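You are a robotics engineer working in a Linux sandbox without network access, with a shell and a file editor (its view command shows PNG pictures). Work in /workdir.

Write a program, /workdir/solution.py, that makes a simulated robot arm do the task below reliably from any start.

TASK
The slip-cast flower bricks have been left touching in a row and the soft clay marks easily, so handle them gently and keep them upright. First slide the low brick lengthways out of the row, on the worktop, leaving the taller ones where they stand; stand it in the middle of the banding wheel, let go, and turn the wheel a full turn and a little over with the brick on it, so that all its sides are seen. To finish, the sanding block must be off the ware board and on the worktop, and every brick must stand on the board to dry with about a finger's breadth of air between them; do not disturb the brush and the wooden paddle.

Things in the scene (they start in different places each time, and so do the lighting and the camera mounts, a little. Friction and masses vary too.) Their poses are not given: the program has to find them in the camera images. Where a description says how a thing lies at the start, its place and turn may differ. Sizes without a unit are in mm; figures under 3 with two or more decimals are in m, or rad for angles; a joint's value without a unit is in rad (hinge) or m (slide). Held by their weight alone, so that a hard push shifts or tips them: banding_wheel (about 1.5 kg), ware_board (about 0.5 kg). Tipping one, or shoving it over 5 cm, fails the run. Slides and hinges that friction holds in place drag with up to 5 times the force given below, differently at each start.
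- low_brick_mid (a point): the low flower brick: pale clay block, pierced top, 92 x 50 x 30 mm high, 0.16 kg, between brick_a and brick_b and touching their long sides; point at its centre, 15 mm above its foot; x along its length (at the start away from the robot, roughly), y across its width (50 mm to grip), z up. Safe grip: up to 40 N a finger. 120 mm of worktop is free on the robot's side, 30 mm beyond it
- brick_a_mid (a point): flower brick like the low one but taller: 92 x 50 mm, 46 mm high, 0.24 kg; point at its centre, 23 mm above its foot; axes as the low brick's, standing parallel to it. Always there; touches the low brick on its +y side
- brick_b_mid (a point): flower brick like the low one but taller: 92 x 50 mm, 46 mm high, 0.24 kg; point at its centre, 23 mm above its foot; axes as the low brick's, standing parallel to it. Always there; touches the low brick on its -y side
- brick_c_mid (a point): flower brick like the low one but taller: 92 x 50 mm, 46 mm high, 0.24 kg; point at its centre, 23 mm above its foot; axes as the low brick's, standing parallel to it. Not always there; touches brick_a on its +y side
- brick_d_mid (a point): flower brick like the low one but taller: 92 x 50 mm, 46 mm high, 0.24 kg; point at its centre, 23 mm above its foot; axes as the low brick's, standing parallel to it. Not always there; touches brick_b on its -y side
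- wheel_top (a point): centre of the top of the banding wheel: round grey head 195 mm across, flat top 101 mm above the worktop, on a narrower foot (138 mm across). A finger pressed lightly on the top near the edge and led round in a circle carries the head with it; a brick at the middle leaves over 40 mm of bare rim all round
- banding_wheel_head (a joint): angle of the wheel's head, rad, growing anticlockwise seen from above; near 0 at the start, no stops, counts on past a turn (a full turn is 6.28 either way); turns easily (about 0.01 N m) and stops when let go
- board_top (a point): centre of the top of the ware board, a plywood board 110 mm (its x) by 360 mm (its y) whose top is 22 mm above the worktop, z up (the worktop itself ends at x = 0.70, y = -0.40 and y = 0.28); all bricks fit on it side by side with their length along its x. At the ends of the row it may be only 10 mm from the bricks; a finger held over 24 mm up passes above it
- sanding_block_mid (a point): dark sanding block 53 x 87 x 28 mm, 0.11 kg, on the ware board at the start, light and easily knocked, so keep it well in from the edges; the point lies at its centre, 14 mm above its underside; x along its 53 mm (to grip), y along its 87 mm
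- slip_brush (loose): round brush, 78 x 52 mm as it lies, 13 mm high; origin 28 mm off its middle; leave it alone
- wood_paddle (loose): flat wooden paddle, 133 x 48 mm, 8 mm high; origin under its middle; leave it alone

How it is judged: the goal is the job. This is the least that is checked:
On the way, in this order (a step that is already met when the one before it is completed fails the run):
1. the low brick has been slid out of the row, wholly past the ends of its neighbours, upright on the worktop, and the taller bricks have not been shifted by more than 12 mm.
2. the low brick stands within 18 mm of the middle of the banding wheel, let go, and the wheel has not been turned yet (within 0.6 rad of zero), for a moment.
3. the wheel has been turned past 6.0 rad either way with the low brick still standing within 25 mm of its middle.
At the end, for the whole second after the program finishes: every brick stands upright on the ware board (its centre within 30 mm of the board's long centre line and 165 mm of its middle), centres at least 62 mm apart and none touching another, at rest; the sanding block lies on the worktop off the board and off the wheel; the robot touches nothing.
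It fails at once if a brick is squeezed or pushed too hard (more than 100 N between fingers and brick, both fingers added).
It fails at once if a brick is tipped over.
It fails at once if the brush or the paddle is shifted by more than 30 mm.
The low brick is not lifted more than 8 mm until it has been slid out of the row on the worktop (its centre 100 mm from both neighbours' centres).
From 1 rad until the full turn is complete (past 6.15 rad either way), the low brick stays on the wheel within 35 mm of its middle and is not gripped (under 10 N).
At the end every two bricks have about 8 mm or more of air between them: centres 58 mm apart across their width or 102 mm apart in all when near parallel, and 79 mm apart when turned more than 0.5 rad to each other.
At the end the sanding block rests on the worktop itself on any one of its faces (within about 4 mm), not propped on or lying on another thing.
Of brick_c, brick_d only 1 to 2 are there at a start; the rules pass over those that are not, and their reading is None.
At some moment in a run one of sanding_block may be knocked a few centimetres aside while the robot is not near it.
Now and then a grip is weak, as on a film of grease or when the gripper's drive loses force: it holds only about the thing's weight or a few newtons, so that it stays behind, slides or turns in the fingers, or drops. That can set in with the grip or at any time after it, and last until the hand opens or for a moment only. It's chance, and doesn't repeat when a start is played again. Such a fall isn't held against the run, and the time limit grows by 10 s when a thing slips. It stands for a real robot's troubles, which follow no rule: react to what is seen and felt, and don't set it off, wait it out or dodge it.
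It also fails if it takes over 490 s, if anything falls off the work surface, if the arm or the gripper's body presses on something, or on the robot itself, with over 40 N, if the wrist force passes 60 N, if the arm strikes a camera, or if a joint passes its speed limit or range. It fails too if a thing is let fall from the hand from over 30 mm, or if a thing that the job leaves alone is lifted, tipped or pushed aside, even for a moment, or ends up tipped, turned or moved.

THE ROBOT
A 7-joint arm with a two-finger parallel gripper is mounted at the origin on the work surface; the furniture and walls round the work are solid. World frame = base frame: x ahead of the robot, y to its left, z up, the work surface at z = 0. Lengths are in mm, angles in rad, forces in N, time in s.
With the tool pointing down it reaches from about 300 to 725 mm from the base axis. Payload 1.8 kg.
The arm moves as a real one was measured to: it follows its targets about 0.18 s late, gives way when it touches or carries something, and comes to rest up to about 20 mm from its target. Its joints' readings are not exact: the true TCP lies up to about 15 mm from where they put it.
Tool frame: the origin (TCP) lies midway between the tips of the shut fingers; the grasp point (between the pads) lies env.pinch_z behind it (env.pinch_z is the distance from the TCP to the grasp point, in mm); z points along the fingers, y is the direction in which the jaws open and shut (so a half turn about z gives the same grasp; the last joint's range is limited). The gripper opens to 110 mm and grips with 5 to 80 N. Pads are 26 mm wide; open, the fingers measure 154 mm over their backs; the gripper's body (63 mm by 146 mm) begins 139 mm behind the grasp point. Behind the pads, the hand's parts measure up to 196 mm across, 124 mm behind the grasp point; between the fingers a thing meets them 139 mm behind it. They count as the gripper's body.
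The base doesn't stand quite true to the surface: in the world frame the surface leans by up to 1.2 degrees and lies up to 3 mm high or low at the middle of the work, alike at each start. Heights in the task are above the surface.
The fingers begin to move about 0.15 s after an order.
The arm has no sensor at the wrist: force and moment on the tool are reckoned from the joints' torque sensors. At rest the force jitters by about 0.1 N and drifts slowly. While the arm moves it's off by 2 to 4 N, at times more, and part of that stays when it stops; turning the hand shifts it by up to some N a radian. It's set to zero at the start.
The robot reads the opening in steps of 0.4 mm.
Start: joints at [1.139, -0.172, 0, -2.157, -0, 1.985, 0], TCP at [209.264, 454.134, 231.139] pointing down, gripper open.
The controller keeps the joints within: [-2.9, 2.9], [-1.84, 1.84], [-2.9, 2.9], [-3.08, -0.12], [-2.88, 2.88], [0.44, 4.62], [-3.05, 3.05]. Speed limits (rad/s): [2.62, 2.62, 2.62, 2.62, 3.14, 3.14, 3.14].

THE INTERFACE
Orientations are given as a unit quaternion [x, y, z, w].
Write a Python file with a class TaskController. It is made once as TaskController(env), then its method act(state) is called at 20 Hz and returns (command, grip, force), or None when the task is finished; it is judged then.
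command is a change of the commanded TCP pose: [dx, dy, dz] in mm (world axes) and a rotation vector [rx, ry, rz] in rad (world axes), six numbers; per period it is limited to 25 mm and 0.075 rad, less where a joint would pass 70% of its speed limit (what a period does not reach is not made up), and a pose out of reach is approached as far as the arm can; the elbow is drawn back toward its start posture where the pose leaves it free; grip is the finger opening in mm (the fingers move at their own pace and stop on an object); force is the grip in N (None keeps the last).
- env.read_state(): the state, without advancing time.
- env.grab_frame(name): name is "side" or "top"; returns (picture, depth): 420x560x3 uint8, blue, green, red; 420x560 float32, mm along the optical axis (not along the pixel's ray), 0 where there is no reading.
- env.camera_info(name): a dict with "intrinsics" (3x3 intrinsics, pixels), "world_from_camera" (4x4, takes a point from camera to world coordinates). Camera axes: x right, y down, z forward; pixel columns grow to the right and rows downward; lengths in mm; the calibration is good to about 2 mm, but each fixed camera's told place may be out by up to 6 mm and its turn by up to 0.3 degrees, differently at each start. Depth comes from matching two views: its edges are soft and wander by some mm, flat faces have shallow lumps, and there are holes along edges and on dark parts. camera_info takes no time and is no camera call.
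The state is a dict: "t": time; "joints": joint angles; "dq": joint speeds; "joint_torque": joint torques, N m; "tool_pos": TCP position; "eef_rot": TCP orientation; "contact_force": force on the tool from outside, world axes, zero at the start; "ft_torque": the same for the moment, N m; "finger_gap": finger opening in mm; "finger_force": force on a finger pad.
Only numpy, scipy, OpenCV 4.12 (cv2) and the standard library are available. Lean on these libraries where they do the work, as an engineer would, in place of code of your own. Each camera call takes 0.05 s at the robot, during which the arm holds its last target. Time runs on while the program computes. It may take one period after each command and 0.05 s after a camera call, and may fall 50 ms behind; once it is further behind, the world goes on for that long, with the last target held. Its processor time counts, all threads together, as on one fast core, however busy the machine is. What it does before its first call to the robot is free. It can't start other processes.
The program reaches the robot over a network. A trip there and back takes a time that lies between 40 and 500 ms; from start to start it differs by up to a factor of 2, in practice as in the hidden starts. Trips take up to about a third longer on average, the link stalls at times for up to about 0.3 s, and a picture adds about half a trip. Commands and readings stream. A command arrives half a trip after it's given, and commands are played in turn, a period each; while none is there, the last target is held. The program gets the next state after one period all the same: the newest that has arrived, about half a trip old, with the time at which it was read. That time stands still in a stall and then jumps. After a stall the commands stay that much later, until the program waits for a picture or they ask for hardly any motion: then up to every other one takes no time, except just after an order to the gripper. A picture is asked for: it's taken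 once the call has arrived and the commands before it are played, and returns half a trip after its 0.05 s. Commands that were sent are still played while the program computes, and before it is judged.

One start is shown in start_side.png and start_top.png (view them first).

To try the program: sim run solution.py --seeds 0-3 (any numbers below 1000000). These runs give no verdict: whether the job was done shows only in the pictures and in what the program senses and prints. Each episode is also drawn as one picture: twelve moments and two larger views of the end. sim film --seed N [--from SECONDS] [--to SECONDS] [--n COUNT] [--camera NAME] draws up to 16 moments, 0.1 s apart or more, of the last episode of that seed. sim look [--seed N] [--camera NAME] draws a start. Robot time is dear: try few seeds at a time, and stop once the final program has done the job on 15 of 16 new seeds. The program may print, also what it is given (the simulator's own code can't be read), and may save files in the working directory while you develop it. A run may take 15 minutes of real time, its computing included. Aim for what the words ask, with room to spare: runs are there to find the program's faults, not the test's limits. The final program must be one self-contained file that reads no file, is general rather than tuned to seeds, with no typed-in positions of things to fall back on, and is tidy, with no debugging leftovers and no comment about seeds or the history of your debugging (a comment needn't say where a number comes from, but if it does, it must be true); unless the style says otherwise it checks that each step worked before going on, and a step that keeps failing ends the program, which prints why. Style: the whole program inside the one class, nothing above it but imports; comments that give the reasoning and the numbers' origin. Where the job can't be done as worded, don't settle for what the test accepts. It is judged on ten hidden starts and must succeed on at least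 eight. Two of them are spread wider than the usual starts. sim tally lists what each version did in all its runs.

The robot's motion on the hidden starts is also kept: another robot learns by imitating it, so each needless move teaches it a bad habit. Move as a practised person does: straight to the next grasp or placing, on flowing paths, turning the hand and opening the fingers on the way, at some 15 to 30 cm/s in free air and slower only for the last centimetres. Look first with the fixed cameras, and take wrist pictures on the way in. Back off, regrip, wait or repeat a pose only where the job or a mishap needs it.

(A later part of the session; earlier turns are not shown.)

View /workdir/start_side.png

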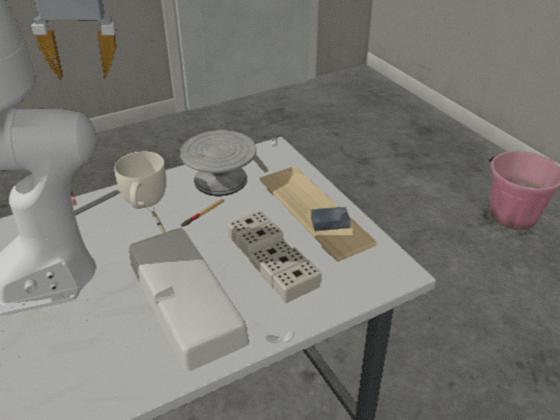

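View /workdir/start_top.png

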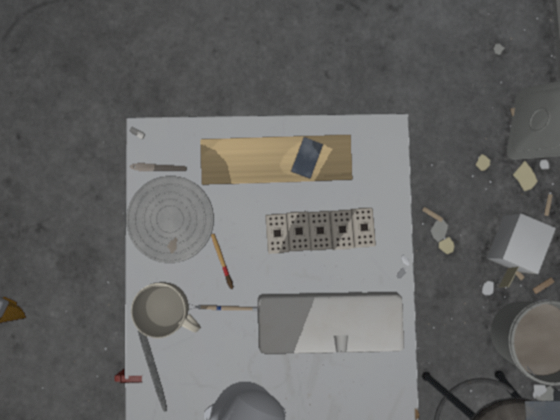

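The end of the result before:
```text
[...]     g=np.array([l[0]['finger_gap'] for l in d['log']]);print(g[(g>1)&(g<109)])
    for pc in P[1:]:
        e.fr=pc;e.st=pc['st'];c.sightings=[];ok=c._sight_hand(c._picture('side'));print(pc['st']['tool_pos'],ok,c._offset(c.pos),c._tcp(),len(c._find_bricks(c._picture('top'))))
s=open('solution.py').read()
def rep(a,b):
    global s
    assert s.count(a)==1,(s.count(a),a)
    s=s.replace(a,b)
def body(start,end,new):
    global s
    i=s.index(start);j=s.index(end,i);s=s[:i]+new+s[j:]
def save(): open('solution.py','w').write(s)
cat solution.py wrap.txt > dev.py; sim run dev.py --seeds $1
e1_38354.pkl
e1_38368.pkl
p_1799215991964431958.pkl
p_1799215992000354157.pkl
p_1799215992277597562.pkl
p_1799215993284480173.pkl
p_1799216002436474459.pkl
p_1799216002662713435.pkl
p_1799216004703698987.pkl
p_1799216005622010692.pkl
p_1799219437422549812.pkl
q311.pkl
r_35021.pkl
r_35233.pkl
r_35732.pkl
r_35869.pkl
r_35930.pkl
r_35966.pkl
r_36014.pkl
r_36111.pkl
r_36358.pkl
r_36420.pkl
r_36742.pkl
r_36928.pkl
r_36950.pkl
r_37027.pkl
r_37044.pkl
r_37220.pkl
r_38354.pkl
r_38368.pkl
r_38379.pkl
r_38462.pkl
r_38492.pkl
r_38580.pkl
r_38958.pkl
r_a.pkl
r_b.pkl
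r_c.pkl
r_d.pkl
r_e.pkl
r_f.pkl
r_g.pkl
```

```bash
cd /workdir && sed -n 254,327p solution.py; echo ......; sed -n 786,882p solution.py; cat wrap.txt
```

```bash
cd /workdir && sim film --seed 315 --from 9.4 --to 11
```

```text

    def _recover(self):
        """Put down what is still in the hand and find out how things stand."""
        thing, self.held, self.on_rim = self.held, None, False
        self.watchful = False
        yield from self._coast()
        if np.linalg.norm(self._tcp() - self.pos) > 8:      # stop pushing on whatever was met
            self.trim[:] = 0
            yield from self._line(self._tcp(), self.SLOW)
        if thing is not None and self.state["finger_gap"] > thing.size[self.hold.across] - 10:
            self.held, foot = thing, thing.top - [0, 0, thing.height]
            if np.linalg.norm((self._tcp() - foot)[:2]) < 40 and self._tcp()[2] < foot[2] + self.hold.hang + 15:
                yield from self._line(np.r_[self.pos[:2], foot[2] + self.hold.hang - 2], self.TOUCH)
                yield from self._let_go()
            else:
                yield from self._place(foot, thing.yaw)
        elif thing is not None and thing is not self.block:
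            # A brick that only stayed behind can be taken again from here.
            if self._find_again(self._picture("side"), thing):
                yield from self._line(np.r_[self.pos[:2], max(self.pos[2], thing.top[2] + 25)], self.CLIMB)
                self.watchful = True
                return
        yield from self._travel(self.aside, self._jaw_angle(0.0), grip=self.FULL_OPEN, margin=40.0)
        self.watchful = True
        self._insist(self._survey)

    # ------------------------------------------------------------------ deciding where things go

    def _low_brick(self):
        return min(self.bricks, key=lambda b: b.height)

    def _in_row(self, low):
        """Is the low brick not yet wholly past the ends of its neighbours?"""
        along, aside = self._local(self.row, low.top[:2])
        return abs(along) < self.BRICK[0] and abs(aside) < 25

    def _room(self, way):
        """Free worktop ahead of the low brick's end, from its place in the row."""
        ahead = np.arange(12.0, 170.0, self.CELL)
        lane = (self.row.top[:2] + (self.BRICK[0] / 2 + ahead)[:, None, None] * way
                + np.arange(-24, 25, 4)[:, None] * np.array([-way[1], way[0]]))
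        heights = np.percentile(self._lookup(self.fixed, lane), 60, axis=1)
        if heights.max() < 16:
            return ahead[-1]
        # Depth edges are soft: take the edge where the reading is half way up, less 4 mm for
        # a foot that is wider than the top.
        first = np.argmax(heights >= 16)
        return ahead[np.argmax(heights >= max(16, heights[first:first + 10].max() / 2))] - 4

    def _block_is_clear(self):
        """Does the block lie flat on the worktop, where it can be left?

        Knocked up against the board or under the wheel's head it is better moved again, but
        not at the price of forcing the fingers in between things.
        """
        block = self.block
        if abs(block.top[2] - block.height) > 7 or block.normal[2] < 0.99:
            return False
        crowded = (self._air(block, self.board) < 3
                   or np.linalg.norm(block.top[:2] - self.wheel) < self.WHEEL_RADIUS + 25)
        return not crowded or max(self._grasp_depth(block, across) for across in (False, True)) < 12

    def _free_spot(self):
        """A place for the block: close by, with room for the fingers, and far enough from the
        edges and the loose tools that a knock does no harm."""
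        def distance_to(mask):
            return cv2.distanceTransform((~mask).astype(np.uint8), cv2.DIST_L2, 5) * self.CELL

        def least_under(distances, size):
            return cv2.erode(distances, np.ones([int(s / self.CELL) + 1 for s in size]))

        xy = self._cell_centres()
        heights, beyond = self._height_map(self.block), ~self._over_bench(xy)
        for_fingers = distance_to((heights > 0) | beyond)
......
    def _check_from_above(self):
        """Update the things that the arm does not hide; tells whether that was all of them."""
        top = self._picture("top")
        block = self._find_block(top)
        self.block = block or self.block
        return all([self._find_again(top, brick) for brick in self.bricks]) and block is not None

    def _find_again(self, view, brick):
        """Update a brick's pose if it is seen near where it should be, and at that height."""
        seen = copy.deepcopy(brick)
        # A brick in plain view scores 0.8 to 0.9, and a wrong match under 0.5.
        if self._fit_pattern(view, seen, 12.0, 0.24) < 0.62 or abs(self._top_plane(view, seen)[2] - seen.top[2]) > 9:
            return False
        brick.top, brick.yaw = seen.top, seen.yaw
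        return True

    def _find_wheel(self, top):
        level = abs(top.points[..., 2] - self.WHEEL_TOP) < 12
        points = self._blobs(top, level & self._over_bench(top.points, 60), self.WHEEL_TOP, 1)[0]
        centre, radius = cv2.minEnclosingCircle(points)
        if abs(radius - self.WHEEL_RADIUS) > 18:
            raise self.Failure("the banding wheel is not seen")
        return self._centre_of_rings(top, np.array(centre))

    def _centre_of_rings(self, view, centre):
        """The rings turned into the wheel's head show its middle better than the wavy depth edge."""
        rings = np.arange(10, 92, 1.5)[:, None, None] * self._dir(np.linspace(0, 2 * np.pi, 60, endpoint=False)).T
        detail = view.tone - cv2.GaussianBlur(view.tone, (0, 0), 3)
        for step, count in ((2.0, 6), (0.5, 3)):
            trials = centre + self._grid(step, count)
            xy = (trials[:, None, None] + rings).reshape(-1, 60, 2)
            tones = self._sample(detail, view.camera, np.dstack([xy, np.full(xy.shape[:2], self.WHEEL_TOP)]))
            centre = trials[tones.mean(axis=1).reshape(len(trials), -1).var(axis=1).argmax()]
        return centre

    def _find_board(self, top):
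        """The board is the wood-coloured patch at its height; most that is so high is board."""
        warmth, off_level = self._warmth(top), abs(top.points[..., 2] - self.BOARD_TOP)
        typical = np.percentile(warmth[(off_level < 5) & self._over_bench(top.points)], 70)
        wood = (warmth > 0.62 * typical) & ~(off_level > 16)
        wood = cv2.morphologyEx(wood.astype(np.uint8), cv2.MORPH_OPEN, np.ones((3, 3))) > 0
        # The block can cut the board in two, so all sizeable pieces count.
        pieces = [p for p in self._blobs(top, wood, self.BOARD_TOP, 3) if len(p) > 300
                  and self._over_bench(p.mean(axis=0))]
        centre, length, width, yaw = self._rectangle(np.vstack(pieces)) if pieces else (0, 0, 0, 0)
        if abs(length - self.BOARD[1]) > 25 or abs(width - self.BOARD[0]) > 15:
            raise self.Failure("the ware board is not seen")
        return self._thing(np.r_[centre, self.BOARD_TOP], self._half_turn(yaw + np.pi / 2), self.BOARD, self.BOARD_TOP)

    def _find_block(self, top):
        """The block is dark, raised and bluish. How bluish depends on the light and pales
        toward one end, so several limits are tried and the outline nearest its size is kept."""
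        z, warmth = top.points[..., 2], self._warmth(top)
        dark = (top.colour.mean(axis=2) < 0.88 * self.bench_colour.mean()) & ~((z < 12) | (z > 100))
        best, least = None, 26.0
        for limit in (-0.04, -0.015, 0.01, 0.04):
            mask = cv2.morphologyEx((dark & (warmth < limit)).astype(np.uint8), cv2.MORPH_OPEN, np.ones((3, 3)))
            _, labels, stats, _ = cv2.connectedComponentsWithStats(mask)
            areas = stats[:, cv2.CC_STAT_AREA]
            for k in np.flatnonzero((areas > 270) & (areas < 1250)):    # lying flat it covers some 750 pixels
                patch = labels == k
                heights = z[patch & np.isfinite(z)]
                if len(heights) < 100 or np.percentile(warmth[patch], 25) > -0.012:
                    continue
                height = np.percentile(heights, 70)
                centre, length, width, yaw = self._rectangle(self._blobs(top, patch, height, 1)[0])
                # After a fall it may stand on its long side. Its rounded edges look 4 mm short.
                for across, up in ((self.BLOCK[1], self.BLOCK_HEIGHT), (self.BLOCK_HEIGHT, self.BLOCK[1])):
                    misfit = abs(length - self.BLOCK[0] + 4) + abs(width - across + 4)
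                    if misfit < least and height > up - 7 and self._over_bench(centre, 30):
                        best, least = self._thing(np.r_[centre, height], yaw, (self.BLOCK[0], across), up), misfit
        if best is not None:
            self._seat(top, best)
        return best

    def _find_bricks(self, top):
        """Bricks are found by the dark square in their tops and confirmed by the hole pattern."""
        pits = cv2.blur(cv2.morphologyEx(top.tone, cv2.MORPH_BLACKHAT, np.ones((13, 13))), (6, 6), anchor=(3, 3))
        z = top.points[..., 2]
        peaks = (pits == cv2.dilate(pits, np.ones((13, 13)))) & (pits > 0.25) & (z > 18) & (z < 150)
        bricks = []
        for point in top.points[peaks & self._over_bench(top.points)]:
            brick = self._thing(point, 0.0, self.BRICK, self.TALL)
            if self._fit_pattern(top, brick, 3.0, np.pi / 2) < 0.45:
                continue
            self._seat(top, brick)
            if self._fit_pattern(top, brick, 3.0, 0.08) > 0.62 and all(
                    np.linalg.norm(b.top - brick.top) > 30 for b in bricks):
                bricks.append(brick)
        # There is one low brick: the one that stands least high above what is under it.
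        bricks.sort(key=lambda b: b.seen_height)
        for low in bricks[:1]:
            low.height = self.LOW
            self._seat(top, low)
            self._fit_pattern(top, low, 3.0, 0.08)
        return bricks


import pickle, copy, traceback
Base=TaskController
class TaskController(Base):
    def __init__(s,env):
        super().__init__(env); s.log=[]; s.pics=[]; s.ev=[]
        np.set_printoptions(suppress=True,precision=1,linewidth=200)
    def say(s,*a):
        s.ev.append((len(s.log),s.state['t'],' '.join(str(x) for x in a)))
    def act(s,st):
        try: c=super().act(st)
        except Exception: print(traceback.format_exc()); c=None
        if c is not None: s.log.append(dict(st=st,pos=s.pos.copy(),tcp=s._tcp(),sent=s.sent_pos.copy(),rot=s.sent_rot.as_quat(),want=s.history[-1][0],lead=s.lead.copy(),trim=s.trim.copy(),err=s.error.copy(),lag=s.lag,head=s.heading.copy(),q=s.joints.copy(),grip=s.grip,held=s.held is not None,angle=s.angle))
        else:
            info={n:s.env.camera_info(n) for n in('top','side')}
            name='data/r_%d.pkl'%round(100*info['top']['world_from_camera'][0,3])
            try:
                L=np.array(sorted([np.r_[s._local(s.board,b.top[:2]),b.top[2],100*(b.yaw-s.board.yaw)] for b in s.bricks],key=lambda a:a[1]))
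                print(name,'pitch',np.diff(L[:,1]),'along',L[:,0],'z',L[:,2],'yaw',L[:,3],'block',s.block.top)
            except Exception: pass
            pickle.dump(dict(log=s.log,pics=s.pics,ev=s.ev,info=info),open(name,'wb'))
        return c
    def _picture(s,name):
        g=s.env.grab_frame
        class E:
            def grab_frame(_,n):
                f=env.grab_frame(n); s.pics.append((n,f,env.read_state(),len(s.log))); return f
            def read_state(_): return env.read_state()
        env=s.env; s.env=E()
        try: return super()._picture(name)
        finally: s.env=env
    def _pick(s,t,*a,**k):
        s.say('pick',t.top,round(t.yaw,2),t.normal*100); yield from super()._pick(t,*a,**k); s.say(' picked tcp',s._tcp(),'err',s._tcp()-s.pos,'hang %.1f'%s.hold.hang,s.hold.across)
    def _let_go(s):
        s.say(' letgo tcp',s._tcp(),'err',s._tcp()-s.pos,'F',s.state['contact_force'],'gap',round(s.state['finger_gap'],1),round(s.state['finger_force'],1)); yield from super()._let_go()
    def _on_line(s):
        r=super()._on_line(); s.nw=getattr(s,'nw',0)
        if not r:
            if not s.nw: s.e0=s.error.copy()
            s.nw+=1
        elif s.nw: s.say('  lineup',s.nw,s.e0); s.nw=0
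        return r
    def _slide(s,b,w,d,**k):
        r=yield from super()._slide(b,w,d,**k); s.say(' dragged',r,d,s._local(s.row,b.top[:2])); return r
    def _sight_hand(s,v):
        r=super()._sight_hand(v); s.say('sight',r,s.sightings[-1] if s.sightings else '',s._tcp()); return r
    def _see_brick_on_wheel(s,low):
        r=super()._see_brick_on_wheel(low); s.say('onwheel',low.top[:2]-s.wheel,round(low.yaw,2)); return r
    def _check_from_above(s,*a,**k):
        old=[b.top.copy() for b in s.bricks]+[s.block.top.copy()]
        try: return super()._check_from_above(*a,**k)
        finally: s.say('survey moved',*[(b.top-o)[:2] for b,o in zip(s.bricks+[s.block],old)])
    def _survey(s):
        super()._survey(); s.say('SURVEY',*[(b.top,round(b.yaw,2),b.height,b.normal[2].round(2)) for b in s.bricks+[s.block]])
    def _find_again(s,v,b):
        r=super()._find_again(v,b)
        if v.camera is s.cameras['side']: s.say('again',r,b.top)
        return r
```

```text
picture: /workdir/pics/part_6_315.png
```

View /workdir/pics/part_6_315.png

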